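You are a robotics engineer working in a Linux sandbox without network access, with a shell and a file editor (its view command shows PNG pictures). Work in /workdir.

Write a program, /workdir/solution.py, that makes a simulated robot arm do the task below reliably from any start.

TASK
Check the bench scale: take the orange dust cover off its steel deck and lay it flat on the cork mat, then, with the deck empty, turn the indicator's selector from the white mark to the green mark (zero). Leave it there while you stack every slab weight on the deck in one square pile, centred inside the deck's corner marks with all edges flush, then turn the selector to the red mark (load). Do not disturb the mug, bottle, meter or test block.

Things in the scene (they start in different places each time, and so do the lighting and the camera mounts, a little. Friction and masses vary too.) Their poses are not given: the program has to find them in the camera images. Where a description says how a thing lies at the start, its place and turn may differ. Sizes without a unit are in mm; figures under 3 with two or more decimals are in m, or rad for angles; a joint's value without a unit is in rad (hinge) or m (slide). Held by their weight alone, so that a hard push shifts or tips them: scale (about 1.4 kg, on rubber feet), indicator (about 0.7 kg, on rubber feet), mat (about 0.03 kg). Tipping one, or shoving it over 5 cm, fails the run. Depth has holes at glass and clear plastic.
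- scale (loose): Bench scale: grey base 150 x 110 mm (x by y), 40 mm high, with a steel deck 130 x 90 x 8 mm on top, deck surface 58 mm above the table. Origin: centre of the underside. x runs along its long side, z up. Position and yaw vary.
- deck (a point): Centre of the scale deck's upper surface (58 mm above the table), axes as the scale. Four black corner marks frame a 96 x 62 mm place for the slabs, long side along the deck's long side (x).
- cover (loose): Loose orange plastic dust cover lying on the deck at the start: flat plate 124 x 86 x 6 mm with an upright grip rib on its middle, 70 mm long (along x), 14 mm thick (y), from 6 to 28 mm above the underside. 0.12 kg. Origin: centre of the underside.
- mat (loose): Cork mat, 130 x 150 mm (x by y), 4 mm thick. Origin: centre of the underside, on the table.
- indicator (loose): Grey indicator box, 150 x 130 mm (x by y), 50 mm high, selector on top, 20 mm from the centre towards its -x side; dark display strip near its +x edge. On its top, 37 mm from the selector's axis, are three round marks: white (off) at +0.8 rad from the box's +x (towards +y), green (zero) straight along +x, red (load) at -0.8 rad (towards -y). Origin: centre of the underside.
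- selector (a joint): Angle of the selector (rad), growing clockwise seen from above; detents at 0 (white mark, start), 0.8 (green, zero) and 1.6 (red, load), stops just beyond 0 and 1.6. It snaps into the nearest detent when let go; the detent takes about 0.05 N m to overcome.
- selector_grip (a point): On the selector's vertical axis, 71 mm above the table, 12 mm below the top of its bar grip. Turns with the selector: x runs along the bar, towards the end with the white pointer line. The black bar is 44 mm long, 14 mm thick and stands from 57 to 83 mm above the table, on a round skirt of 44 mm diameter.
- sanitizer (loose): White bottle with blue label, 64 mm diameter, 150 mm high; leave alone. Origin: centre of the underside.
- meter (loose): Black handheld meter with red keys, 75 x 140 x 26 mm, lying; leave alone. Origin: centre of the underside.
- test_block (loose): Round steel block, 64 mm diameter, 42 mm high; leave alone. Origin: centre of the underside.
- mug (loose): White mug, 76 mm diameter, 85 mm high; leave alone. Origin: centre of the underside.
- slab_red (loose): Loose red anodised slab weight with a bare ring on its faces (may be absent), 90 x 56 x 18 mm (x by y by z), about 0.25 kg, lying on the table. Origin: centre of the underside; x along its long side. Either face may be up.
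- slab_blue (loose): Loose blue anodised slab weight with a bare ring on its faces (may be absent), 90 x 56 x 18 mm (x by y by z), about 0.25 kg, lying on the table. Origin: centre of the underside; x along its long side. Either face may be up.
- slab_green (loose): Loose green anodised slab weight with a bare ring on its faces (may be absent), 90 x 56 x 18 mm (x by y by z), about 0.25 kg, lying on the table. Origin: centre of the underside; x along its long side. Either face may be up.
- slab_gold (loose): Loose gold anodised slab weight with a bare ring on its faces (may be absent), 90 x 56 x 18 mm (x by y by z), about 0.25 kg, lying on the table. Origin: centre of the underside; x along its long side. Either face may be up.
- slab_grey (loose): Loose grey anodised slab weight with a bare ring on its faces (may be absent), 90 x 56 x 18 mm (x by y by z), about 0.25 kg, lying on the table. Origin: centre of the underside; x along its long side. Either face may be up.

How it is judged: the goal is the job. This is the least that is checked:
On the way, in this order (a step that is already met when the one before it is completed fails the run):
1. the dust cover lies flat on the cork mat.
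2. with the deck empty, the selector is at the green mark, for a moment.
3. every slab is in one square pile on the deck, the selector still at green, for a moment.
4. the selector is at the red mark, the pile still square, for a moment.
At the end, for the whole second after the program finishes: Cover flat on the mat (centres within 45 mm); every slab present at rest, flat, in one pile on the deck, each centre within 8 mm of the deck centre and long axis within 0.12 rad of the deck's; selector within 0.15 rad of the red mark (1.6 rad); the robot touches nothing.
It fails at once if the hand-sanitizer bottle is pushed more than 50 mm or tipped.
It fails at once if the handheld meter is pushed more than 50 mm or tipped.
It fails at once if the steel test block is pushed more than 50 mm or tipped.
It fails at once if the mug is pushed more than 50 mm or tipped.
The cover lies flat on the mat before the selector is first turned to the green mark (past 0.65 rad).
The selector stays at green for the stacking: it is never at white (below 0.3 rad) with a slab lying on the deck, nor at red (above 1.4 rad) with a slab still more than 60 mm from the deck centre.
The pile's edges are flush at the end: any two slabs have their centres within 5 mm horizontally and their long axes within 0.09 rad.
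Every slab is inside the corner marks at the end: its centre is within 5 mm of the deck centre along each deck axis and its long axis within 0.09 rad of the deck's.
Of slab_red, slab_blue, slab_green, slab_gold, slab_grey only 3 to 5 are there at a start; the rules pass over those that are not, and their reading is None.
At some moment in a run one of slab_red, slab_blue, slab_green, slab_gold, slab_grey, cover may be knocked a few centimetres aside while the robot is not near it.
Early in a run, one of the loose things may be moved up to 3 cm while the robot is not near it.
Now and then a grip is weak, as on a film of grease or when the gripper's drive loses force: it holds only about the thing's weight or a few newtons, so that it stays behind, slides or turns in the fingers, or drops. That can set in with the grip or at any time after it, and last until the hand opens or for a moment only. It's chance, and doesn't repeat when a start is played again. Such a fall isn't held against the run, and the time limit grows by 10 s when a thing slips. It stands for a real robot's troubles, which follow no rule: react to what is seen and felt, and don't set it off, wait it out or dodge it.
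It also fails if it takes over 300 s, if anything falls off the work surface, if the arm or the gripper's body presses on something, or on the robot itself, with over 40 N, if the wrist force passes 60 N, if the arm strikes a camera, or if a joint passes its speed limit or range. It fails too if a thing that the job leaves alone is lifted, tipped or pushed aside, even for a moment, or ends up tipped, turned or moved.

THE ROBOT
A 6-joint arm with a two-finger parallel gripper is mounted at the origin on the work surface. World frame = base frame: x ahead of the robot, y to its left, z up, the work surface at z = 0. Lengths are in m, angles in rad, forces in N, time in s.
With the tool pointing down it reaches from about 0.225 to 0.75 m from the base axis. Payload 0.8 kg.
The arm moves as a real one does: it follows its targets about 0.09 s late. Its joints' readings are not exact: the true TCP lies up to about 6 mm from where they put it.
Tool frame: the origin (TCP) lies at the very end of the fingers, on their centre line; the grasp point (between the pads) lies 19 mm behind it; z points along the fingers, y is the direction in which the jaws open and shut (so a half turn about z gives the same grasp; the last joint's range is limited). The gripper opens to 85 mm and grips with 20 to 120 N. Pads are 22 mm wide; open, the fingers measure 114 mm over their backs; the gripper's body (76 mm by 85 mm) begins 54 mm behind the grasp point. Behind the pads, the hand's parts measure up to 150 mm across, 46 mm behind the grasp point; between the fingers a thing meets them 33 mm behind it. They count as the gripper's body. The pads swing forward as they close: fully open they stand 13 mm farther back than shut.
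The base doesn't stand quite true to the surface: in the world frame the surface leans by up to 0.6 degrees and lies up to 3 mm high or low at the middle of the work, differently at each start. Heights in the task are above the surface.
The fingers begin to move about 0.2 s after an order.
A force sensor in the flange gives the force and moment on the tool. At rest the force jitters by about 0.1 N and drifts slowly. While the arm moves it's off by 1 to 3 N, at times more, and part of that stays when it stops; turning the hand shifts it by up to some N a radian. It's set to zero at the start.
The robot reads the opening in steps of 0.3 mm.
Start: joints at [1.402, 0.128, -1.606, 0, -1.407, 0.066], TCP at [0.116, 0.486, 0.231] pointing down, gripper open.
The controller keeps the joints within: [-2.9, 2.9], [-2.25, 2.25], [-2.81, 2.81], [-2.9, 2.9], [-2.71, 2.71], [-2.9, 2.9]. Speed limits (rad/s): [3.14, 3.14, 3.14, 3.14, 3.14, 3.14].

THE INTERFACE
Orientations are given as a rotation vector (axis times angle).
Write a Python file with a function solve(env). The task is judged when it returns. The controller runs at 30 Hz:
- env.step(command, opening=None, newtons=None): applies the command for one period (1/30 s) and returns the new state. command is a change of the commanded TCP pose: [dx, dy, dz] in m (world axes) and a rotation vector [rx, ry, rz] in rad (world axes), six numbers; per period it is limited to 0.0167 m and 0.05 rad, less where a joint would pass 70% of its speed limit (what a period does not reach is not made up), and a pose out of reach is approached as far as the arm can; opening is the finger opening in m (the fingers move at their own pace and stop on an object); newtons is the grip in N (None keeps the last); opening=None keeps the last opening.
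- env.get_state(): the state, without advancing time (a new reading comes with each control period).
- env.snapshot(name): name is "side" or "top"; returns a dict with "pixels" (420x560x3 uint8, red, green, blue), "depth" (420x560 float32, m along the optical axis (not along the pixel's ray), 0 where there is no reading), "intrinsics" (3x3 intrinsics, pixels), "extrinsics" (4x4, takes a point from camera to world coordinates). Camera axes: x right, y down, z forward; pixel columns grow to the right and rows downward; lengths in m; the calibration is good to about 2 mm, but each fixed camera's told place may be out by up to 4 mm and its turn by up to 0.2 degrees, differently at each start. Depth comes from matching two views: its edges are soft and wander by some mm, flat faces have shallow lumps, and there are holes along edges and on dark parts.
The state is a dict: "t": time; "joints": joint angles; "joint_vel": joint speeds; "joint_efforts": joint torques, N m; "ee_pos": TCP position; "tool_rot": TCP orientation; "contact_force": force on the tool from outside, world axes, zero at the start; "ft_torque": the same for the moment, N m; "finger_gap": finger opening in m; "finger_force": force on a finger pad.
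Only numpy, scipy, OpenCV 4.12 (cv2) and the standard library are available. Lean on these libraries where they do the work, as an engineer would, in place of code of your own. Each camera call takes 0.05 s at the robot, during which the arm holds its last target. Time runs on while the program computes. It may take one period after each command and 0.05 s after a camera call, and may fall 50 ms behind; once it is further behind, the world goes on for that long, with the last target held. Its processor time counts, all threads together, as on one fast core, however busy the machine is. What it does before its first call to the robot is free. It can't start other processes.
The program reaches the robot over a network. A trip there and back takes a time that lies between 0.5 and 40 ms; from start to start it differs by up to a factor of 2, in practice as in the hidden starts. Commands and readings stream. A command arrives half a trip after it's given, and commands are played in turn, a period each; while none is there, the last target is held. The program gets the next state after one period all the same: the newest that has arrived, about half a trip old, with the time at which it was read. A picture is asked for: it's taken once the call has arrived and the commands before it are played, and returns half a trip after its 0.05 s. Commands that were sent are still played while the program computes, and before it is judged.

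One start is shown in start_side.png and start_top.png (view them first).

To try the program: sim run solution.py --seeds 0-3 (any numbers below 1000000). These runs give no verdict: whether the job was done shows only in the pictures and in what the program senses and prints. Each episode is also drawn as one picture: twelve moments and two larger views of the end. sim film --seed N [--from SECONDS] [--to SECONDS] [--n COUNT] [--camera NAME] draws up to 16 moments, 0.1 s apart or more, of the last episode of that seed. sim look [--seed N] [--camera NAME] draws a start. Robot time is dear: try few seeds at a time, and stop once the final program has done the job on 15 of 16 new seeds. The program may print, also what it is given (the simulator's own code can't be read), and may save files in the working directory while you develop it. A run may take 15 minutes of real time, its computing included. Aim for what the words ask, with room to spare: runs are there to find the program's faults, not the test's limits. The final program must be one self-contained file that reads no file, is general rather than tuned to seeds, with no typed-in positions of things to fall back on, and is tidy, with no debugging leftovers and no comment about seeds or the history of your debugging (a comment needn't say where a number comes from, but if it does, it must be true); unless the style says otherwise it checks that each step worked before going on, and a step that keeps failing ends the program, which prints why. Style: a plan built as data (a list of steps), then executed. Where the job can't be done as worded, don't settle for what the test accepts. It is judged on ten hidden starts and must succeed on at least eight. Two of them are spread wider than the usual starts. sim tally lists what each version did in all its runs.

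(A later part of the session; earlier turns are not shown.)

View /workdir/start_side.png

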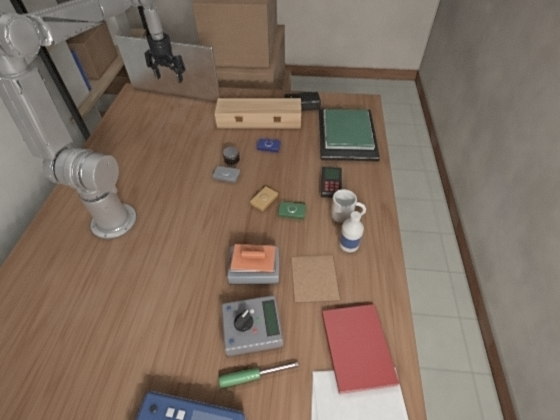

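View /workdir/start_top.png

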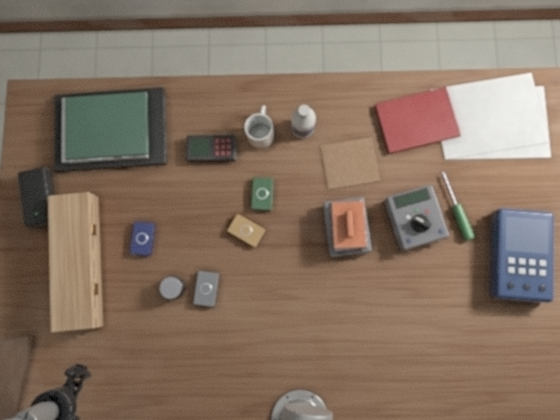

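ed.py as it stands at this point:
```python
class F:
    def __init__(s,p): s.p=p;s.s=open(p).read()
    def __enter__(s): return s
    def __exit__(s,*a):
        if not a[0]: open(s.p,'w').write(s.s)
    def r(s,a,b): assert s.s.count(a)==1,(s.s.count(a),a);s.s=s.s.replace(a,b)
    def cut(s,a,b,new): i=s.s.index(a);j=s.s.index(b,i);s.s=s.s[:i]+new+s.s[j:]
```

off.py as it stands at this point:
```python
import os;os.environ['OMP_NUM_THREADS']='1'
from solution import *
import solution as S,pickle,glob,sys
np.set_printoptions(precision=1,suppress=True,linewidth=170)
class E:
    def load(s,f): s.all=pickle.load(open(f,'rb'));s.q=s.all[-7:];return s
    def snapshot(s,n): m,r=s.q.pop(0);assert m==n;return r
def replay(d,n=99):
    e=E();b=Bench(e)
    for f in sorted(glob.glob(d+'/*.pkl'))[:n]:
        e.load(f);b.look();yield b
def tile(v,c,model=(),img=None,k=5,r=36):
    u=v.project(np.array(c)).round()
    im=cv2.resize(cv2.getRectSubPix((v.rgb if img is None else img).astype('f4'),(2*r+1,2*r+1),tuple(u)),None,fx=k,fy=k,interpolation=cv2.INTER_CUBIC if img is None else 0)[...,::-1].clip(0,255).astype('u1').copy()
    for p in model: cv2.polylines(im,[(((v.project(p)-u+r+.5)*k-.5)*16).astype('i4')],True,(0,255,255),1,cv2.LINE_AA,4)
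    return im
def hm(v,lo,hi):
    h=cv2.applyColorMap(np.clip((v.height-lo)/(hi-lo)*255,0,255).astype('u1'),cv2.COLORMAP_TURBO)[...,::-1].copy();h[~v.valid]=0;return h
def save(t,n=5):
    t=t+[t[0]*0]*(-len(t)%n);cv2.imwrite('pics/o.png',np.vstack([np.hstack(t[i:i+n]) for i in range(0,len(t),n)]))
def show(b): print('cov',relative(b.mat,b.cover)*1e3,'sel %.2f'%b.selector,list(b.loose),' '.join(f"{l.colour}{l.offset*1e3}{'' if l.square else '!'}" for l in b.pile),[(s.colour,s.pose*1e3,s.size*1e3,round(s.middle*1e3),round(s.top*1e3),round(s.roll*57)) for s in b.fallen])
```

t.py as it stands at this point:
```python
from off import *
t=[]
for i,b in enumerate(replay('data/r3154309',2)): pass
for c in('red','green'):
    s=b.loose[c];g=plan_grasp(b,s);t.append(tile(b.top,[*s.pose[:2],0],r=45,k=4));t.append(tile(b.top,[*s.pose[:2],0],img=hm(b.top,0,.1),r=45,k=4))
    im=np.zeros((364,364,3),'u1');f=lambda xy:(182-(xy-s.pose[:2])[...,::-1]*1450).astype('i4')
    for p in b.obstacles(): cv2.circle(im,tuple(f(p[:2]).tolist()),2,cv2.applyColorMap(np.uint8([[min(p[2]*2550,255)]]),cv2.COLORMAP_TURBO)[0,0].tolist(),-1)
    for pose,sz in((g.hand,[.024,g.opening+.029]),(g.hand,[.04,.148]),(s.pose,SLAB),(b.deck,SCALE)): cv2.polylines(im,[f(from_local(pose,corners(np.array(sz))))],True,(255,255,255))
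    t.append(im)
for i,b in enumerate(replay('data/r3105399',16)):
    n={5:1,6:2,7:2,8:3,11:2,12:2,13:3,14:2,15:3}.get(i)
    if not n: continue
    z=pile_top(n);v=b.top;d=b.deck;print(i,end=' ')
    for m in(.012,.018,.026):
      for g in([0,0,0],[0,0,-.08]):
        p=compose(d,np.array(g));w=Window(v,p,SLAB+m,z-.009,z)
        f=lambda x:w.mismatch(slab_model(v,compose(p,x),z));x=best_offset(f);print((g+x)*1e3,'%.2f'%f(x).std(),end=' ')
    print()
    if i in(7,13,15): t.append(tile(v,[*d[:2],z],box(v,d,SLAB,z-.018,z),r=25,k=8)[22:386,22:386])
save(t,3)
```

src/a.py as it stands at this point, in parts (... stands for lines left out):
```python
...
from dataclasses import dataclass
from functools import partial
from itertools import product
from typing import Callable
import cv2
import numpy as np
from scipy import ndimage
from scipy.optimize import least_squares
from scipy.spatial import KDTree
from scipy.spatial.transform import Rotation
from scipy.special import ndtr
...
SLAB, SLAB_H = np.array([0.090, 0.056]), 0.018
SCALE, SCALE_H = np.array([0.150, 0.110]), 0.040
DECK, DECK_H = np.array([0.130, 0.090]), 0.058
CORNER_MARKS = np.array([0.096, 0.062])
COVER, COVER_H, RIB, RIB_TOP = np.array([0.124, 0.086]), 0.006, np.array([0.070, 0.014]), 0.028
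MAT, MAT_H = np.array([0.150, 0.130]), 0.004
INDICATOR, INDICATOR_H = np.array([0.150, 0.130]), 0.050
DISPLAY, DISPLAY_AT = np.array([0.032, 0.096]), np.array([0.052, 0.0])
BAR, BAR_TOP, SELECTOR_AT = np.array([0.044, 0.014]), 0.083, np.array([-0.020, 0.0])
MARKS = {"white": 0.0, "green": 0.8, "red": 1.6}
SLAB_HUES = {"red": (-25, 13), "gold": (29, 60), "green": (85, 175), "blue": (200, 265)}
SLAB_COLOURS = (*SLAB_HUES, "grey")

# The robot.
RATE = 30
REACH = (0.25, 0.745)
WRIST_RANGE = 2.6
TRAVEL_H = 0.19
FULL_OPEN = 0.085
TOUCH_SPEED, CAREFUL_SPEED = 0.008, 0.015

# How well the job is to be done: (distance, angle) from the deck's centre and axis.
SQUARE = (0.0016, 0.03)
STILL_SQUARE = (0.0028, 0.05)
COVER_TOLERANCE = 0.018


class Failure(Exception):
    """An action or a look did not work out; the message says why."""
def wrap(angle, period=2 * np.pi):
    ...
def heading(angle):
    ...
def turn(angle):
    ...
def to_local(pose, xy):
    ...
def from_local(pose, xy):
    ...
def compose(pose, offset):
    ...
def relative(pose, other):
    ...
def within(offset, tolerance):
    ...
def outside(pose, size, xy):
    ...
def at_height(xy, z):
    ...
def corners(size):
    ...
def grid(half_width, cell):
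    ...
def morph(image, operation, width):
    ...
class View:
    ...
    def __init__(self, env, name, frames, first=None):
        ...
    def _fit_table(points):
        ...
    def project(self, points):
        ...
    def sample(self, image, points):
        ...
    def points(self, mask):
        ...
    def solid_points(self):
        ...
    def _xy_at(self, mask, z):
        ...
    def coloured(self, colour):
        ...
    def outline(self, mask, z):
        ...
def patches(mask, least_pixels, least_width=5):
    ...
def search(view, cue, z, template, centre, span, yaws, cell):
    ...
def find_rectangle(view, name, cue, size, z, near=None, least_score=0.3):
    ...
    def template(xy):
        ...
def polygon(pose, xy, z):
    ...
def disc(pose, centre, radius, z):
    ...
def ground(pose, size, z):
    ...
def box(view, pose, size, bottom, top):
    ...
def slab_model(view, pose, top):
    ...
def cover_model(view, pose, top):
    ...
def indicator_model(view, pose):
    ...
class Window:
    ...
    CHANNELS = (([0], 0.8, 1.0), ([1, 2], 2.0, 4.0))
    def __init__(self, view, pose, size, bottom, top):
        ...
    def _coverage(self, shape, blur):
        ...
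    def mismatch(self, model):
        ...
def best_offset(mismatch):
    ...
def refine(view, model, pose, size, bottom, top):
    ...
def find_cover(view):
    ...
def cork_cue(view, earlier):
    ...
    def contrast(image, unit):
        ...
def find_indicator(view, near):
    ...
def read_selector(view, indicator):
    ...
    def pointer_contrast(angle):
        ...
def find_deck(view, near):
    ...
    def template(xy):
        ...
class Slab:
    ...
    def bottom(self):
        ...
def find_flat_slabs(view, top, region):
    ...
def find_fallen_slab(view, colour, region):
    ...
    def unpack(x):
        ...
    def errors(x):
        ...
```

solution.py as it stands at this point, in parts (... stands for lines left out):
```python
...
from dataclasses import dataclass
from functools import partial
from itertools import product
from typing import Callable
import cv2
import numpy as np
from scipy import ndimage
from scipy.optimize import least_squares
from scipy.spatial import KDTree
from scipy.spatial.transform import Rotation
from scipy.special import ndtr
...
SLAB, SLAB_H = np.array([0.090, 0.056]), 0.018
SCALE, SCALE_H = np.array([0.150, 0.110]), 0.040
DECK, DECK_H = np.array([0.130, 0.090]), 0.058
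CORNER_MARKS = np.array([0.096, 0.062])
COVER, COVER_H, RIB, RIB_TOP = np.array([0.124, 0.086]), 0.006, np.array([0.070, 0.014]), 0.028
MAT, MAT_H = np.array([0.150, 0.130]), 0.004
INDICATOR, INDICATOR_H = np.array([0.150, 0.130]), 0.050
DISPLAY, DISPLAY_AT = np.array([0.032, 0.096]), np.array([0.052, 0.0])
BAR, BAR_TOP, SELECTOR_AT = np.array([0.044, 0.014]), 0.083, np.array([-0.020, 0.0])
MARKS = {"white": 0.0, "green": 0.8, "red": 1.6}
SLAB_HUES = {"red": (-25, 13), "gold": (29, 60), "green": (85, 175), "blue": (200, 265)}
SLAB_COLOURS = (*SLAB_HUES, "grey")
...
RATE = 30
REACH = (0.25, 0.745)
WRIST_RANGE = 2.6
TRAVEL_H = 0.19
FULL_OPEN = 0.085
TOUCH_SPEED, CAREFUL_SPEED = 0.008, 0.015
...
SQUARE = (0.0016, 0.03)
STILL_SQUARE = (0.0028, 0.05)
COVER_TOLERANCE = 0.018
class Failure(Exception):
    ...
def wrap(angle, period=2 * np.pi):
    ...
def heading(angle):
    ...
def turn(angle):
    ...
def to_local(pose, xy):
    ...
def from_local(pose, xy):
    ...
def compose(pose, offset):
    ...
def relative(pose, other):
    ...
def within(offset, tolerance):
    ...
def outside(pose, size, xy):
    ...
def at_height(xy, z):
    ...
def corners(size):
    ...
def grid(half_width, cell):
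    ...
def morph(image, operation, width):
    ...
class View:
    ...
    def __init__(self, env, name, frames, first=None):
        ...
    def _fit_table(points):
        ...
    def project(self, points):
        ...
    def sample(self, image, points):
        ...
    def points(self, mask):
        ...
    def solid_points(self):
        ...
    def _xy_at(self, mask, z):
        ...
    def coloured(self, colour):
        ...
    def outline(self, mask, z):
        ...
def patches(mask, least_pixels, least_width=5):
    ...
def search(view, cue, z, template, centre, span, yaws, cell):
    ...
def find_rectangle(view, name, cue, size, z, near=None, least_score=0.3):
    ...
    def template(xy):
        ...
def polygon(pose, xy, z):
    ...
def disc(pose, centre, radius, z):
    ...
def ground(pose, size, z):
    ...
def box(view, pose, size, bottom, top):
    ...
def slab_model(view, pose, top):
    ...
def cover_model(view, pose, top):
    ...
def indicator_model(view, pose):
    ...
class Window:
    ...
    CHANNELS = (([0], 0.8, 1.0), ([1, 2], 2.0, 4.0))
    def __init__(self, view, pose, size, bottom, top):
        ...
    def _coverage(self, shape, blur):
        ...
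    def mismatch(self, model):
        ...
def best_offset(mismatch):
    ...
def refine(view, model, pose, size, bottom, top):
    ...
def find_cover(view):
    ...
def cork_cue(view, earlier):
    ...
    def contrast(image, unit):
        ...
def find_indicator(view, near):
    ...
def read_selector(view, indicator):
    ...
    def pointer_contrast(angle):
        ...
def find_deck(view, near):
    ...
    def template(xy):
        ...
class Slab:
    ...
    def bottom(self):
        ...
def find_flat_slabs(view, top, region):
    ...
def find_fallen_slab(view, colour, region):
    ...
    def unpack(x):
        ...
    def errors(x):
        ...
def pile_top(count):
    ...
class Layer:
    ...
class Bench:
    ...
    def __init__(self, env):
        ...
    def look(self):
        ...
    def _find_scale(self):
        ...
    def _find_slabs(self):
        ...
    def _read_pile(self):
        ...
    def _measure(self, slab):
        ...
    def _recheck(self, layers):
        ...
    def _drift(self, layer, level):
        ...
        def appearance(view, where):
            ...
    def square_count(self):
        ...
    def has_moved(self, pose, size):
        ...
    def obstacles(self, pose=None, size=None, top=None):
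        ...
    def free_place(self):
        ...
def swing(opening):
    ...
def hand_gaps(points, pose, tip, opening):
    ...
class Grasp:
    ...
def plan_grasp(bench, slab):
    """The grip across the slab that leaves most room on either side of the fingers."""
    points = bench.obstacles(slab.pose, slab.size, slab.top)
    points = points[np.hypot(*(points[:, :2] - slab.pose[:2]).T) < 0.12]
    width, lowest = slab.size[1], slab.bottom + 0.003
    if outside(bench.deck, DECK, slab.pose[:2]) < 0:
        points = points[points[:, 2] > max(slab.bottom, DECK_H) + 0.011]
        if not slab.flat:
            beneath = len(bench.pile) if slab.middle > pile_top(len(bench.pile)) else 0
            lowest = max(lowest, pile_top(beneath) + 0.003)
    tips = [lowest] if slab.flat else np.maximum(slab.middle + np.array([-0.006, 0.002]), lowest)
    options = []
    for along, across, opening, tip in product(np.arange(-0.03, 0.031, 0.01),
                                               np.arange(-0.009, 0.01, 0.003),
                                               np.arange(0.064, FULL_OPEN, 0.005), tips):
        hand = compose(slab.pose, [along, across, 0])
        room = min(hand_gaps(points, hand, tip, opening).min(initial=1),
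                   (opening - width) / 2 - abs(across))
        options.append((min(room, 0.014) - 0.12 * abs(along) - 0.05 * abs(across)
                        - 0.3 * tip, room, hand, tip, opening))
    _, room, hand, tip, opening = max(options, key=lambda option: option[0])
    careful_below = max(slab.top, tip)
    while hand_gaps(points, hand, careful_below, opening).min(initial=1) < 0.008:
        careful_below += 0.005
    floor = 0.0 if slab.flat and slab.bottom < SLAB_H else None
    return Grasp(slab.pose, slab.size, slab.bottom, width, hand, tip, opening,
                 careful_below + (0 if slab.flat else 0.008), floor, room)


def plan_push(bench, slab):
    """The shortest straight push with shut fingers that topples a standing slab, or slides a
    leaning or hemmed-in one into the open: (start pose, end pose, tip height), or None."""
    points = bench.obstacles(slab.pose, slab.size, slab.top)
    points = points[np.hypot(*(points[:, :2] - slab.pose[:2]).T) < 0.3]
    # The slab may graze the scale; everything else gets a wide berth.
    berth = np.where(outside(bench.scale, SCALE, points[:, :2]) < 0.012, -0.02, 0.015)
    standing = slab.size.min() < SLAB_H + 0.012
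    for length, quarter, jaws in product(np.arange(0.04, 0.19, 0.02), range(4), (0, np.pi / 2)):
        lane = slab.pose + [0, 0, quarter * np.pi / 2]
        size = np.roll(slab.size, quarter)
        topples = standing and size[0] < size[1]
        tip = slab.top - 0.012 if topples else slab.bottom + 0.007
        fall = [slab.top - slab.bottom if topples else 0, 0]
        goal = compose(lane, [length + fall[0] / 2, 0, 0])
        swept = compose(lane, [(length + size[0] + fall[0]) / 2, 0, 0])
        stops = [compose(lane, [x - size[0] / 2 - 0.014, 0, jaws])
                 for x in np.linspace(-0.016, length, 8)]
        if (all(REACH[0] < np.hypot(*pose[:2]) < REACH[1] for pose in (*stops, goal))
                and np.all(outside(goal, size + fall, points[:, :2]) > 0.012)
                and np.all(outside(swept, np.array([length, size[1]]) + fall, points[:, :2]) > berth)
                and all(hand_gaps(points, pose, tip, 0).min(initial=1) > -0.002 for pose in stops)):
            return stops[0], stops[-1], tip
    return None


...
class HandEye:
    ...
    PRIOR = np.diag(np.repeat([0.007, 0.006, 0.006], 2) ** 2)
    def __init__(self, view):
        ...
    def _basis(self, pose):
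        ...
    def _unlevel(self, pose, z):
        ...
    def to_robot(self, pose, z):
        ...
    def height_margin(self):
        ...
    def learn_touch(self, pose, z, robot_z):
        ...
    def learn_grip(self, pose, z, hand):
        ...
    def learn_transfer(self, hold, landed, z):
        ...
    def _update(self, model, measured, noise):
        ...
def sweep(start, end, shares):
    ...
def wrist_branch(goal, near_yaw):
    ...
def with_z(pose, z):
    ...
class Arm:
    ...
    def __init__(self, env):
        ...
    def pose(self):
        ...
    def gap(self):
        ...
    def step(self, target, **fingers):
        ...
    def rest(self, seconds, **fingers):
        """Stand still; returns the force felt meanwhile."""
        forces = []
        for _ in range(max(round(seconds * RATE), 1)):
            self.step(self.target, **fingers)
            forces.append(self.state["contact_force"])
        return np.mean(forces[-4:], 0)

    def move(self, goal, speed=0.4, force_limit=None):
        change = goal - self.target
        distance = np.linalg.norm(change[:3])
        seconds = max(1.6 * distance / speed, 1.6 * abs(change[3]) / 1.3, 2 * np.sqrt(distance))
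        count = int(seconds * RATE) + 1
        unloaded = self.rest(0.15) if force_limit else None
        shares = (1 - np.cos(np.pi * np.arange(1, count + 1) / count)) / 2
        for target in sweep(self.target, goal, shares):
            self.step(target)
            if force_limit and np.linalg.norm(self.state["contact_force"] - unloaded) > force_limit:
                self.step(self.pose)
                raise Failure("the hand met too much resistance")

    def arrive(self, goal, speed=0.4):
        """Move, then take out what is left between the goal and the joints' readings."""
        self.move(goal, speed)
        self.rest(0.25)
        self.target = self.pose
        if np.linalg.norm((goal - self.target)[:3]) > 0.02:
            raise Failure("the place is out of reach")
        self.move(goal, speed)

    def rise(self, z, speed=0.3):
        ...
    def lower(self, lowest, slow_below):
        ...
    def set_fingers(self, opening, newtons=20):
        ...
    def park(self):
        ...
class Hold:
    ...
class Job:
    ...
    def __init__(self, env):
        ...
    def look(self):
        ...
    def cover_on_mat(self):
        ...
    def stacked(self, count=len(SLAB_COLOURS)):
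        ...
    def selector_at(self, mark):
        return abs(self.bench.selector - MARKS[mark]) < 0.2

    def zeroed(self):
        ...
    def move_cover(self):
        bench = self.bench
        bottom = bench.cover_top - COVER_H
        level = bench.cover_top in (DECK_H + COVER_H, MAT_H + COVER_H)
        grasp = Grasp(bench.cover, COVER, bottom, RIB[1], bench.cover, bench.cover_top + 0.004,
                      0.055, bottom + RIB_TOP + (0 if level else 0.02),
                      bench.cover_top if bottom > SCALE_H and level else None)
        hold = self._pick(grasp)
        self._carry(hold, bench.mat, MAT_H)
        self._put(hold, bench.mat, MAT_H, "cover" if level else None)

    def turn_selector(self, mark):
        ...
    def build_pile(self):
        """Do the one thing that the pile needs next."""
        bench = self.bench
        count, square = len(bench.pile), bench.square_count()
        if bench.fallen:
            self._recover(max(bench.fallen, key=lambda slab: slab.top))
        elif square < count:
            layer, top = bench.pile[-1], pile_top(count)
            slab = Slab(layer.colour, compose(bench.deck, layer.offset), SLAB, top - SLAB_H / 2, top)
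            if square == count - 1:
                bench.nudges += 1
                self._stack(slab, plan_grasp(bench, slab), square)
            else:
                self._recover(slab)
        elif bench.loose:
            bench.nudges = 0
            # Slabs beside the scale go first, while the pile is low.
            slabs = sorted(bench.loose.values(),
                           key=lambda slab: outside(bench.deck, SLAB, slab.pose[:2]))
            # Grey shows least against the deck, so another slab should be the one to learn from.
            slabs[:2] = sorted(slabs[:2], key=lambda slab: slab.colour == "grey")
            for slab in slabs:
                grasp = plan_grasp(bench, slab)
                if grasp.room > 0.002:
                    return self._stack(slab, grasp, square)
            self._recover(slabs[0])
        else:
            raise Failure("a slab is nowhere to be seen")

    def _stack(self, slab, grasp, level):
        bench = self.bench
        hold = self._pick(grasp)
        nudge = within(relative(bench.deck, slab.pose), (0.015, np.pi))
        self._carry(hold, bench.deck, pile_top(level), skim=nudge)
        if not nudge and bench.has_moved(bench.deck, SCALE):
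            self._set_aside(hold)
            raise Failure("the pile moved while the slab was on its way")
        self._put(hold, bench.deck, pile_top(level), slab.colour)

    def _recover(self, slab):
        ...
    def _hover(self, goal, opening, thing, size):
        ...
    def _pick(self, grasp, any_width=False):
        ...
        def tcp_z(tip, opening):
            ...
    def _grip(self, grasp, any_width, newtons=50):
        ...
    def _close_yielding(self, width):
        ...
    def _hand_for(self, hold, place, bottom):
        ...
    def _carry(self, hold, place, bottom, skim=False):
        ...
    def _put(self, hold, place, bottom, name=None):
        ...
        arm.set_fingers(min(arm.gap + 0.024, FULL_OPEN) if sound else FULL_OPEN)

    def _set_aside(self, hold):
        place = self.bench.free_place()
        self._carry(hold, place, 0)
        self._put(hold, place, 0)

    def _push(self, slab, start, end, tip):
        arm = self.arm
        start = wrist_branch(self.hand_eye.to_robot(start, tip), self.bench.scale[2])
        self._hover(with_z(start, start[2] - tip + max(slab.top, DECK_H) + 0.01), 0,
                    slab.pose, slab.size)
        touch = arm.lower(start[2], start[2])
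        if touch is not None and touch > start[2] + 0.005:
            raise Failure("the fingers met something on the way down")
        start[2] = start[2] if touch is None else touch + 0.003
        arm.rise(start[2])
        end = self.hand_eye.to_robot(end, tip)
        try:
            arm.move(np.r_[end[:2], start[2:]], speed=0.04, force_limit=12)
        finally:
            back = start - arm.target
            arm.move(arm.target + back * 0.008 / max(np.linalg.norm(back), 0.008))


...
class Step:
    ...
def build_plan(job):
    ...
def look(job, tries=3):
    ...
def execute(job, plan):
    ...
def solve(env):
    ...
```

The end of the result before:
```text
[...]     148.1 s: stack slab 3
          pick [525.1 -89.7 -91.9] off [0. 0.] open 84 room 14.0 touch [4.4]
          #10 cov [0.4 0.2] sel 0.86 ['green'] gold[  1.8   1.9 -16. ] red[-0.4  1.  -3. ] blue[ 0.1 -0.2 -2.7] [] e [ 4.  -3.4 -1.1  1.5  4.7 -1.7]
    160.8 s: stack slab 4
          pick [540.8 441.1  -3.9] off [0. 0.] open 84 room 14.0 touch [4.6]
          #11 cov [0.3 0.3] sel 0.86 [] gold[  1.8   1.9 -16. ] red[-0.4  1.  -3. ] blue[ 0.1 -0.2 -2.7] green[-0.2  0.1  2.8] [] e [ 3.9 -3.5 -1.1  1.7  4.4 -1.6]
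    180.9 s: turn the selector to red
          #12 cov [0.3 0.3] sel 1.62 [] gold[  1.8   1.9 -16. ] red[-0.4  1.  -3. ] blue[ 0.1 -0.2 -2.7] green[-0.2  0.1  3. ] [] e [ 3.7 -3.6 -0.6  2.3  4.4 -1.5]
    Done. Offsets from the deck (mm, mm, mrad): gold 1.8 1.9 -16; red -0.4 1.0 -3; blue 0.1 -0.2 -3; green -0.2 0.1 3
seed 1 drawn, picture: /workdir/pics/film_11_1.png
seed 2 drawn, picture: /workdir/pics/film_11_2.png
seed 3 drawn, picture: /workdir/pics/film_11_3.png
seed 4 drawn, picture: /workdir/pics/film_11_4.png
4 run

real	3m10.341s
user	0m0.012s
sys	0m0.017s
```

```bash
cd /workdir; python3 - <<'E'
from ed import F
with F('src/a.py') as f:
    f.r("SQUARE = (0.0016","SQUARE = (0.0018")
with F('src/b.py') as f:
    f.cut("    points = bench.obstacles(slab.pose, slab.size, slab.top)\n    points = points[np.hypot(*(points[:, :2] - slab.pose[:2]).T) < 0.12]","        if not slab.flat:","""    on_deck = outside(bench.deck, DECK, slab.pose[:2]) < 0
    points = bench.obstacles(slab.pose, slab.size + 0.024 * on_deck, slab.top)
    points = points[np.hypot(*(points[:, :2] - slab.pose[:2]).T) < 0.13]
    width, lowest = slab.size[1], slab.bottom + 0.003
    if on_deck:
        points = points[points[:, 2] > max(slab.bottom, DECK_H) + 0.011]
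""")
    f.cut("        hand = compose(slab.pose, [along","        options.append","""        play = (opening - min(width, SLAB[1] + 0.01)) / 2 - abs(across)
        if play < 0.003:
            continue
        hand = compose(slab.pose, [along, across, 0])
        room = hand_gaps(points, hand, tip, opening).min(initial=play)
""")
    f.r("""        change = goal - self.target
        distance = np.linalg.norm(change[:3])
        seconds = max(1.6 * distance / speed, 1.6 * abs(change[3]) / 1.3, 2 * np.sqrt(distance))
""","""        pieces = np.diff(sweep(self.target, goal, np.linspace(0, 1, 11)), axis=0)
        distance = 10 * np.linalg.norm(pieces[:, :3], axis=1).max()
        twist = abs(goal[3] - self.target[3])
        seconds = max(1.6 * distance / speed, 1.6 * twist / TURN_SPEED, 2 * np.sqrt(distance))
""")
    f.r("def move(self, goal, speed=0.4,","def move(self, goal, speed=TRAVEL_SPEED,");f.r("def arrive(self, goal, speed=0.4)","def arrive(self, goal, speed)")
    f.r("MARKS[mark]) < 0.2","MARKS[mark]) < 0.25")
    f.r("""                bench.nudges += 1
                self._stack(slab, plan_grasp(bench, slab), square)
""","""                self._stack(slab, plan_grasp(bench, slab), square)
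                bench.nudges += 1
""")
    f.r("""        self._put(hold, bench.mat, MAT_H, "cover" if level else None)
""","""        self._release(hold, self._set_down(hold, bench.mat, MAT_H), "cover" if level else None)
""")
    f.r("""        self._put(hold, bench.deck, pile_top(level), slab.colour)
""","""        early = self._set_down(hold, bench.deck, pile_top(level))
        if early > 0.014:
            self.arm.rise(self.arm.target[2] + 0.03)
            self._set_aside(hold)
            raise Failure("the slab touched the pile too early")
        self._release(hold, early, slab.colour)
""")
    f.cut("    def _put(","    def _push(",'''    def _set_down(self, hold, place, bottom):
        """Lower the thing until it is borne; returns how much too high that happened."""
        arm = self.arm
        goal = self._hand_for(hold, place, bottom)
        if arm.target[2] > goal[2] + 0.055:
            arm.arrive(with_z(goal, goal[2] + 0.045), speed=0.2)
        arm.lower(goal[2] - 0.03, goal[2] + self.hand_eye.height_margin - 0.002)
        arm.rest(0.15)
        return arm.target[2] - goal[2]

    def _release(self, hold, early, name=None):
        """Let go. If a named thing sat firmly all the way, its landing will teach HandEye."""
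        arm = self.arm
        hold.released = arm.pose
        firm = abs(early) < self.hand_eye.height_margin and not arm.slipped
        if firm:
            self.last_transfer = (name, hold)
        elif name:
            print(f"  {name}: may have shifted in the fingers")
        arm.set_fingers(min(arm.gap + 0.024, FULL_OPEN) if firm else FULL_OPEN)

    def _set_aside(self, hold):
        place = self.bench.free_place()
        self._carry(hold, place, 0)
        self._release(hold, self._set_down(hold, place, 0))

''')
with F('src/a.py') as f:
    f.r("TOUCH_SPEED, CAREFUL_SPEED = 0.008, 0.015","TOUCH_SPEED, CAREFUL_SPEED, TRAVEL_SPEED, TURN_SPEED = 0.008, 0.017, 0.47, 1.35")
E
cat > src/drop.py <<'E'

_carry,_step=Job._carry,Arm.step
done=set();G={}
def dcarry(j,hold,place,bottom,skim=False):
    G.setdefault('rng',np.random.default_rng(int(j.bench.top.eye[0]*1e4)+SALT))
    if bottom>.05 and not skim and (bottom not in done):
        done.add(bottom);G['at']=(j._hand_for(hold,place,bottom)[:2],G['rng'].uniform(.035,.10));print('      DROP at',round(G['at'][1]*1e3))
    try:_carry(j,hold,place,bottom,skim)
    finally:G.pop('at',None)
def dstep(a,t,**k):
    if 'at' in G and np.hypot(*(t[:2]-G['at'][0]))<G['at'][1]:
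        G.pop('at');a.newtons=0;a.rest(.6,opening=.085);raise Failure('DROPPED')
    _step(a,t,**k)
Job._carry,Arm.step=dcarry,dstep
SALT=0
E
echo 'cat dev.py src/drop.py > drop.py' >> mk; sh mk; sim run drop.py --seeds 5-8 | sed 's/ e \[.*//; s/cov \[[^]]*\] //'
```

```text
seed 5: ran (272.21 s, 21.93 s of it while the program computed)
  peaks (forces smoothed over 0.04 s; joint_speed as a share of its limit): {'wrist_N': 8.81, 'joint_speed': 0.4}
  printed:
    data/r3125999
          #0 sel -0.02 ['red', 'gold', 'green', 'grey']  []
      0.1 s: lay the cover on the mat
          pick [ 539.6  -34.9 -144.8] off [0. 0.] open 55 room inf touch [-1.]
          #1 sel 0.02 ['red', 'gold', 'green', 'grey']  []
     21.7 s: turn the selector to green
          #2 sel 0.78 ['red', 'gold', 'green', 'grey']  []
     40.4 s: stack slab 1
          pick [ 706.6   98.3 -753.8] off [0. 0.] open 84 room 14.0 touch [-1.7]
          DROP at 92
      DROPPED
          #3 sel 0.78 ['red', 'gold', 'green', 'grey']  []
     55.9 s: stack slab 1
          pick [ 666.4   93.2 -544.6] off [0. 0.] open 84 room 14.0 touch [-1.6]
          #4 sel 0.78 ['gold', 'green', 'grey'] red[ 1.6  2.8 -9.4]! []
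     74.8 s: lay the cover on the mat
          pick [  665.4  -246.6 -1492.4] off [0. 0.] open 55 room inf touch [-1.6]
          #5 sel 0.78 ['gold', 'green', 'grey'] red[ 1.6  2.8 -8.9]! []
     93.3 s: stack slab 1
          pick [538.9 -33.9 -96.2] off [0. 0.] open 84 room 14.0 touch [-1.6]
          #6 sel 0.78 ['gold', 'green', 'grey'] red[ 0.4  0.1 -1.2] []
    106.0 s: stack slab 2
          pick [437.4 255.8 581.4] off [0. 0.] open 84 room 14.0 touch [-1.5]
          DROP at 90
      DROPPED
          #7 sel 0.78 ['gold', 'green', 'grey'] red[ 0.4  0.1 -1.2] []
    119.2 s: stack slab 2
          pick [530.   84.2  82. ] off [0. 9.] open 84 room 5.0 touch [-1.4]
          #8 sel 0.78 ['gold', 'grey'] red[ 0.4  0.1 -1.2] green[ 0.4  0.3 -2.6] []
    137.1 s: stack slab 3
          pick [ 569.9  278.8 -176.2] off [0. 0.] open 84 room 14.0 touch [-1.6]
          DROP at 35
      DROPPED
          #9 sel 0.78 ['gold', 'grey'] red[ 0.4  0.1 -1.2] green[ 0.7 -0.2 -5.5] []
    151.4 s: stack slab 3
          pick [576.1 118.   35.8] off [0. 0.] open 84 room 14.0 touch [-1.5]
      it slipped out of the fingers
          #10 sel 0.78 ['gold', 'grey'] red[ 0.4  0.1 -1.2] green[ 0.6 -0.2 -4.2] []
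    164.4 s: stack slab 3
          pick [570.7  96.3 374.5] off [20.  0.] open 84 room 14.0 touch [-1.5]
      it slipped out of the fingers
          #11 sel 0.78 ['gold', 'grey'] red[ 0.4  0.1 -1.2] green[ 0.6 -0.2 -4.5] []
    176.7 s: stack slab 3
          pick [570.7  95.9 358.6] off [20.  0.] open 84 room 14.0 touch [-1.5]
          #12 sel 0.78 ['grey'] red[ 0.4  0.1 -1.2] green[ 0.6 -0.2 -4.5] gold[ 0.2  0.3 -3.4] []
    194.8 s: stack slab 4
          pick [522.8 442.1 670.7] off [0. 0.] open 84 room 14.0 touch [-1.8]
          DROP at 72
      DROPPED
          #13 sel 0.78 ['grey'] red[ 0.4  0.1 -1.2] green[ 0.6 -0.2 -4.5] gold[ 0.2  0.3 -3.7] []
    209.3 s: stack slab 4
          pick [ 557.3   95.1 -245.6] off [0. 0.] open 79 room 9.4 touch [-1.3]
          #14 sel 0.78 [] red[ 0.4  0.1 -1.2] green[ 0.6 -0.2 -4.5] gold[ 0.2  0.3 -3.7] grey[ 1.8 -0.6  7.6]! []
    227.0 s: stack slab 4
          pick [538.7 -37.3 -79.6] off [0. 0.] open 84 room 14.0 touch [-1.3]
          #15 sel 0.82 [] red[ 0.4  0.1 -1.2] green[ 0.6 -0.2 -4.5] gold[ 0.2  0.3 -3.7] grey[ 2.  -1.2  5. ]! []
    239.3 s: stack slab 4
          pick [538.9 -37.9 -82.3] off [0. 0.] open 84 room 14.0 touch [-1.3]
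          #16 sel 0.78 [] red[ 0.4  0.1 -1.2] green[ 0.6 -0.2 -4.5] gold[ 0.2  0.3 -3.7] grey[-2.7  0.6 -9.4] []
    251.5 s: turn the selector to red
          #17 sel 1.66 [] red[ 0.4  0.1 -1.2] green[ 0.6 -0.2 -4.5] gold[ 0.2  0.3 -3.7] grey[-1.9 -0.  -7.5] []
    Done. Offsets from the deck (mm, mm, mrad): red 0.4 0.1 -1; green 0.6 -0.2 -4; gold 0.2 0.3 -4; grey -1.9 -0.0 -8
seed 6: ran (198.25 s, 14.94 s of it while the program computed)
  peaks (forces smoothed over 0.04 s; joint_speed as a share of its limit): {'wrist_N': 9.62, 'joint_speed': 0.4}
  printed:
    data/r3506715
          #0 sel 0.10 ['red', 'gold', 'grey']  []
      0.1 s: lay the cover on the mat
          pick [551.1  -4.  -25.3] off [0. 0.] open 55 room inf touch [3.5]
          #1 sel 0.10 ['red', 'gold', 'grey']  []
     21.2 s: turn the selector to green
          #2 sel 0.82 ['red', 'gold', 'grey']  []
     38.1 s: stack slab 1
          pick [ 360.   295.7 1111.6] off [0. 0.] open 84 room 14.0 touch [4.7]
          DROP at 79
      DROPPED
          #3 sel 0.82 ['red', 'grey']  [('gold', array([ 526.5,   78.5, -102.4]), array([90. , 57.5]), 11, 23, 6)]
     51.5 s: stack slab 1
      clearing the gold slab
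          #4 sel 0.82 ['red', 'gold', 'grey']  []
     69.4 s: stack slab 1
          pick [ 424.2   91.8 -121.2] off [0. 0.] open 84 room 14.0 touch [3.9]
          #5 sel 0.82 ['red', 'grey'] gold[ 1.8  0.9 -6. ]! []
     87.1 s: stack slab 1
          pick [556.6  -5.8 -93.3] off [-0.  0.] open 84 room 14.0 touch [3.9]
          #6 sel 0.82 ['red', 'grey'] gold[0.2 0.1 0.7] []
     99.4 s: stack slab 2
          pick [  611.6   330.4 -1244.4] off [0. 0.] open 84 room 14.0 touch [4.2]
          DROP at 89
      DROPPED
          #7 sel 0.82 ['red', 'grey'] gold[ 0.1 -0.1  0.5] []
    114.5 s: stack slab 2
          pick [ 679.2  118.4 -454.3] off [10. -0.] open 84 room 14.0 touch [3.3]
          #8 sel 0.82 ['red'] gold[ 0.1 -0.1  0.5] grey[ 0.9 -0.3  4.9] []
    133.1 s: stack slab 3
      clearing the red slab
          #9 sel 0.82 ['red'] gold[ 0.1 -0.1  0.5] grey[ 0.8 -0.3  4.8] []
    148.9 s: stack slab 3
          pick [ 556.3  112.  -417.8] off [-30.   3.] open 79 room 8.3 touch [3.9]
          DROP at 70
      DROPPED
          #10 sel 0.82 ['red'] gold[ 0.1 -0.1  0.5] grey[ 0.9 -0.3  6.1] []
    161.7 s: stack slab 3
          pick [ 577.5  112.7 -162.7] off [0. 9.] open 84 room 5.0 touch [3.6]
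          #11 sel 0.82 [] gold[ 0.1 -0.1  0.5] grey[ 0.9 -0.3  6.1] red[  1.1   0.6 -12. ] []
    179.5 s: turn the selector to red
          #12 sel 1.58 [] gold[ 0.1 -0.1  0.5] grey[ 0.9 -0.3  6.1] red[  1.1   0.6 -12.8] []
    Done. Offsets from the deck (mm, mm, mrad): gold 0.1 -0.1 0; grey 0.9 -0.3 6; red 1.1 0.6 -13
seed 7: ran (68.43 s, 24.57 s of it while the program computed)
  peaks (forces smoothed over 0.04 s; joint_speed as a share of its limit): {'wrist_N': 5.73, 'joint_speed': 0.4}
  printed:
    data/r2940061
          #0 sel 0.06 ['red', 'gold', 'green', 'blue', 'grey']  []
      0.1 s: lay the cover on the mat
          pick [ 519.   134.4 -179.8] off [0. 0.] open 55 room inf touch [0.]
          #1 sel 0.06 ['red', 'gold', 'green', 'blue', 'grey']  []
     22.9 s: turn the selector to green
          #2 sel 0.82 ['red', 'gold', 'blue', 'grey']  [('green', array([ 592.9,  205.9, -375.9]), array([90. , 56.3]), 9, 19, 1)]
     40.5 s: stack slab 1
      clearing the green slab
      no room for the fingers at the green slab
          #3 sel 0.82 ['red', 'gold', 'blue', 'grey']  [('green', array([ 592.6,  206. , -370.4]), array([90.3, 56.2]), 10, 20, 1)]
     43.2 s: stack slab 1
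      clearing the green slab
      no room for the fingers at the green slab
          #4 sel 0.82 ['red', 'gold', 'blue', 'grey']  [('green', array([ 592.7,  205.8, -378.6]), array([90. , 56.8]), 10, 20, 3)]
     45.9 s: stack slab 1
      clearing the green slab
      no room for the fingers at the green slab
          #5 sel 0.82 ['red', 'gold', 'blue', 'grey']  [('green', array([ 592.7,  205.8, -376.8]), array([90. , 56.8]), 10, 20, 3)]
     48.5 s: stack slab 1
      clearing the green slab
      no room for the fingers at the green slab
          #6 sel 0.82 ['red', 'gold', 'blue', 'grey']  [('green', array([ 592.7,  206.2, -365.4]), array([90.3, 56.7]), 11, 21, 2)]
     51.1 s: stack slab 1
      clearing the green slab
      no room for the fingers at the green slab
          #7 sel 0.82 ['red', 'gold', 'blue', 'grey']  [('green', array([ 592.7,  205.9, -372.3]), array([90.7, 56. ]), 11, 21, 0)]
     53.8 s: stack slab 1
      clearing the green slab
      no room for the fingers at the green slab
          #8 sel 0.82 ['red', 'gold', 'blue', 'grey']  [('green', array([ 592.8,  205.8, -372. ]), array([90.2, 56.1]), 10, 19, 0)]
     56.6 s: stack slab 1
      clearing the green slab
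      no room for the fingers at the green slab
          #9 sel 0.82 ['red', 'gold', 'blue', 'grey']  [('green', array([ 592.8,  206.1, -369.3]), array([90.1, 56.3]), 10, 19, 1)]
     59.3 s: stack slab 1
      clearing the green slab
      no room for the fingers at the green slab
          #10 sel 0.82 ['red', 'gold', 'blue', 'grey']  [('green', array([ 592.7,  205.8, -375.3]), array([90.1, 56.5]), 10, 20, 2)]
     61.9 s: stack slab 1
      clearing the green slab
      no room for the fingers at the green slab
          #11 sel 0.82 ['red', 'gold', 'blue', 'grey']  [('green', array([ 592.8,  205.8, -372.4]), array([90.5, 56. ]), 10, 20, 0)]
    Stopped: could not stack slab 1: no room for the fingers at the green slab.
seed 8: ran (305.1 s, 29.19 s of it while the program computed)
  peaks (forces smoothed over 0.04 s; joint_speed as a share of its limit): {'wrist_N': 9.97, 'joint_speed': 0.4}
  printed:
    data/r3394013
          #0 sel 0.02 ['red', 'gold', 'green', 'blue', 'grey']  []
      0.1 s: lay the cover on the mat
          pick [ 476.9  -28.9 -110.4] off [0. 0.] open 55 room inf touch [0.6]
          #1 sel 0.02 ['red', 'gold', 'green', 'blue', 'grey']  []
     21.7 s: turn the selector to green
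          #2 sel 0.82 ['red', 'gold', 'green', 'blue', 'grey']  []
     40.9 s: stack slab 1
          pick [ 442.1  124.1 1135.3] off [0. 0.] open 84 room 14.0 touch [0.1]
          DROP at 39
      DROPPED
          #3 sel 0.78 ['red', 'gold', 'green', 'blue', 'grey']  []
     55.0 s: stack slab 1
          pick [ 477.3  105.1 -131.6] off [0. 3.] open 84 room 10.2 touch [0.2]
          #4 sel 0.78 ['gold', 'green', 'blue', 'grey'] red[ 1.1  1.5 -1.7]! []
     72.7 s: stack slab 1
          pick [ 481.7  -28.6 -161.3] off [0. 0.] open 84 room 14.0 touch [0.2]
          #5 sel 0.82 ['gold', 'green', 'blue', 'grey'] red[ 0.8  0.2 -1.6] []
     85.1 s: stack slab 2
          pick [688.3  95.5 954.7] off [0. 0.] open 84 room 14.0 touch [-0.5]
          DROP at 76
      DROPPED
          #6 sel 0.78 ['gold', 'green', 'blue', 'grey'] red[ 0.8  0.3 -2.6] []
    100.0 s: stack slab 2
          pick [677.5  99.1 711.5] off [0. 0.] open 84 room 14.0 touch [-0.4]
          #7 sel 0.78 ['green', 'blue', 'grey'] red[ 0.8  0.3 -2.6] gold[-0.1 -0.1 -0.8] []
    119.0 s: stack slab 3
          pick [674.1 231.1 -68.4] off [0. 0.] open 84 room 14.0 touch [-0.3]
          DROP at 41
      it slipped out of the fingers
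          #8 sel 0.82 ['green', 'blue', 'grey'] red[ 0.8  0.3 -2.6] gold[-0.1 -0.1 -0.1] []
    131.6 s: stack slab 3
          pick [672.8 231.3 -68.5] off [0. 0.] open 84 room 14.0 touch [-0.3]
          #9 sel 0.82 ['blue', 'grey'] red[ 0.8  0.3 -2.6] gold[-0.1 -0.1 -0.1] green[-0.1  0.2  3.4] []
    150.8 s: stack slab 4
          pick [ 398.3  422.4 -431.8] off [0. 0.] open 84 room 14.0 touch [0.2]
          DROP at 52
      DROPPED
          #10 sel 0.78 ['blue', 'grey'] red[ 0.8  0.3 -2.6] gold[-0.1 -0.1 -0.1] green[0.  0.1 2. ] []
    165.8 s: stack slab 4
          pick [554.2 162.2 107.4] off [0. 0.] open 84 room 14.0 touch [-0.]
          #11 sel 0.78 ['grey'] red[ 0.8  0.3 -2.6] gold[-0.1 -0.1 -0.1] green[0.  0.1 2. ] blue[-0.1  0.5  5. ] []
    184.1 s: stack slab 5
          pick [  533.2   372.2 -1395.9] off [0. 0.] open 84 room 14.0 touch [-0.2]
          DROP at 89
      DROPPED
          #12 sel 0.78 ['grey'] red[ 0.8  0.3 -2.6] gold[-0.1 -0.1 -0.1] green[0.  0.1 2. ] blue[-0.1  0.5  3.4] []
    199.8 s: stack slab 5
          pick [ 527.6   74.3 -377.2] off [-30.   9.] open 84 room 2.2 touch [0.2]
      it slipped out of the fingers
          #13 sel 0.78 ['grey'] red[ 0.8  0.3 -2.6] gold[-0.1 -0.1 -0.1] green[0.  0.1 2. ] blue[-0.1  0.4  3.1] []
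    212.4 s: stack slab 5
          pick [ 532.2   81.3 -412.4] off [-10.   9.] open 84 room 5.0 touch [0.1]
          #14 sel 0.82 [] red[ 0.8  0.3 -2.6] gold[-0.1 -0.1 -0.1] green[0.  0.1 2. ] blue[-0.1  0.4  3.1] grey[ 3.7  1.  20.6]! []
    230.4 s: stack slab 5
          pick [ 484.2  -29.4 -138.9] off [0. 0.] open 84 room 14.0 touch [0.1]
          #15 sel 0.82 [] red[ 0.8  0.3 -2.6] gold[-0.1 -0.1 -0.1] green[0.  0.1 2. ] blue[-0.1  0.4  3.1] grey[-4.6  0.6  5.7]! []
    242.5 s: stack slab 5
          pick [ 475.9  -28.6 -153.8] off [0. 0.] open 84 room 14.0 touch [0.1]
          #16 sel 0.78 [] red[ 0.8  0.3 -2.6] gold[-0.1 -0.1 -0.1] green[0.  0.1 2. ] blue[-0.1  0.4  3.1] grey[ 6.8  0.2 -3.6]! []
    254.4 s: stack slab 5
          pick [ 487.1  -30.7 -163.2] off [0. 0.] open 84 room 14.0 touch [0.1]
          #17 sel 0.78 [] red[ 0.8  0.3 -2.6] gold[-0.1 -0.1 -0.1] green[0.  0.1 2. ] blue[-0.1  0.4  3.1] grey[-5.7  0.8 11.2]! []
    266.3 s: stack slab 5
          pick [ 474.8  -28.2 -148.3] off [0. 0.] open 84 room 14.0 touch [0.1]
          #18 sel 0.78 [] red[ 0.8  0.3 -2.6] gold[-0.1 -0.1 -0.1] green[0.  0.1 2. ] blue[-0.1  0.4  3.1] grey[ 5.9  0.3 -0.3]! []
    278.1 s: stack slab 5
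          pick [ 486.2  -30.5 -159.8] off [0. 0.] open 84 room 14.0 touch [0.1]
          #19 sel 0.78 [] red[ 0.8  0.3 -2.6] gold[-0.1 -0.1 -0.1] green[0.  0.1 2. ] blue[-0.1  0.4  3.1] grey[-5.3  0.7 10.9]! []
    290.0 s: stack slab 5
          pick [ 475.3  -28.3 -148.6] off [0. 0.] open 84 room 14.0 touch [0.1]
          #20 sel 0.82 [] red[ 0.8  0.3 -2.6] gold[-0.1 -0.1 -0.1] green[0.  0.1 2. ] blue[-0.1  0.4  3.1] grey[ 6.8  0.4 -0.7]! []
    Stopped: could not stack slab 5: the result did not pass its check.
seed 5 drawn, picture: /workdir/pics/film_15_5.png
seed 6 drawn, picture: /workdir/pics/film_15_6.png
seed 7 drawn, picture: /workdir/pics/film_15_7.png
seed 8 drawn, picture: /workdir/pics/film_15_8.png
4 run
```

```bash
cd /workdir; cat >> off.py <<'E'
def plan_tile(b,s,extra=(),sc=1000):
    g=plan_grasp(b,s);print(s.colour,s.pose*1e3,'room',g.room,relative(g.thing,g.hand)*1e3,g.opening)
    im=np.zeros((365,365,3),'u1');f=lambda xy:(182-(xy-s.pose[:2])[...,::-1]*sc).astype('i4')
    for p in b.obstacles(s.pose,s.size,s.top): cv2.circle(im,tuple(f(p[:2]).tolist()),2,cv2.applyColorMap(np.uint8([[min(p[2]*2550,255)]]),cv2.COLORMAP_TURBO)[0,0].tolist(),-1)
    for pose,sz in((g.hand,[.024,g.opening+.029]),(g.hand,[.04,.148]),(s.pose,s.size),(b.deck,SCALE)): cv2.polylines(im,[f(from_local(pose,corners(np.array(sz))))],True,(255,255,255))
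    p=plan_push(b,s)
    if p: cv2.arrowedLine(im,f(p[0][:2]).tolist(),f(p[1][:2]).tolist(),(0,0,255),2)
    return im
E
cat > t.py <<'E'
from off import *
t=[]
for d,I in(('data/r3394013',(14,15,16)),('data/r3125999',(14,16))):
  for i,b in enumerate(replay(d,17)):
    if i in I:
        z=pile_top(len(b.pile));c=[*b.deck[:2],z];o=b.pile[-1].offset
        st=lambda im:np.clip((im[2:367,2:367].astype(int)-50)*2,0,255).astype('u1')
        t+=[st(tile(b.top,c,k=7,r=26)),st(tile(b.top,c,box(b.top,compose(b.deck,o),SLAB,z-.018,z),k=7,r=26)),st(tile(b.side,c,k=7,r=26)),st(tile(b.side,c,box(b.side,compose(b.side_deck,o),SLAB,z-.018,z),k=7,r=26))]
for i,b in enumerate(replay('data/r2940061',3)):pass
s=b.fallen[0];t+=[tile(b.top,[*s.pose[:2],0],r=61,k=3)[2:367,2:367],plan_tile(b,s)]
for i,b in enumerate(replay('data/r3506715',9)):pass
s=b.loose['red'];t+=[tile(b.top,[*s.pose[:2],0],r=61,k=3)[2:367,2:367],plan_tile(b,s)]
save(t,4)
E
python3 t.py
```

View /workdir/pics/o.png

```text
green [ 592.9  205.9 -375.9] room -0.007670905641922519 [30. -0.  0.] 0.064
red [ 592.9   96.5 -449.1] room 0.0009230348610745343 [-30.   9.   0.] 0.08400000000000002
```

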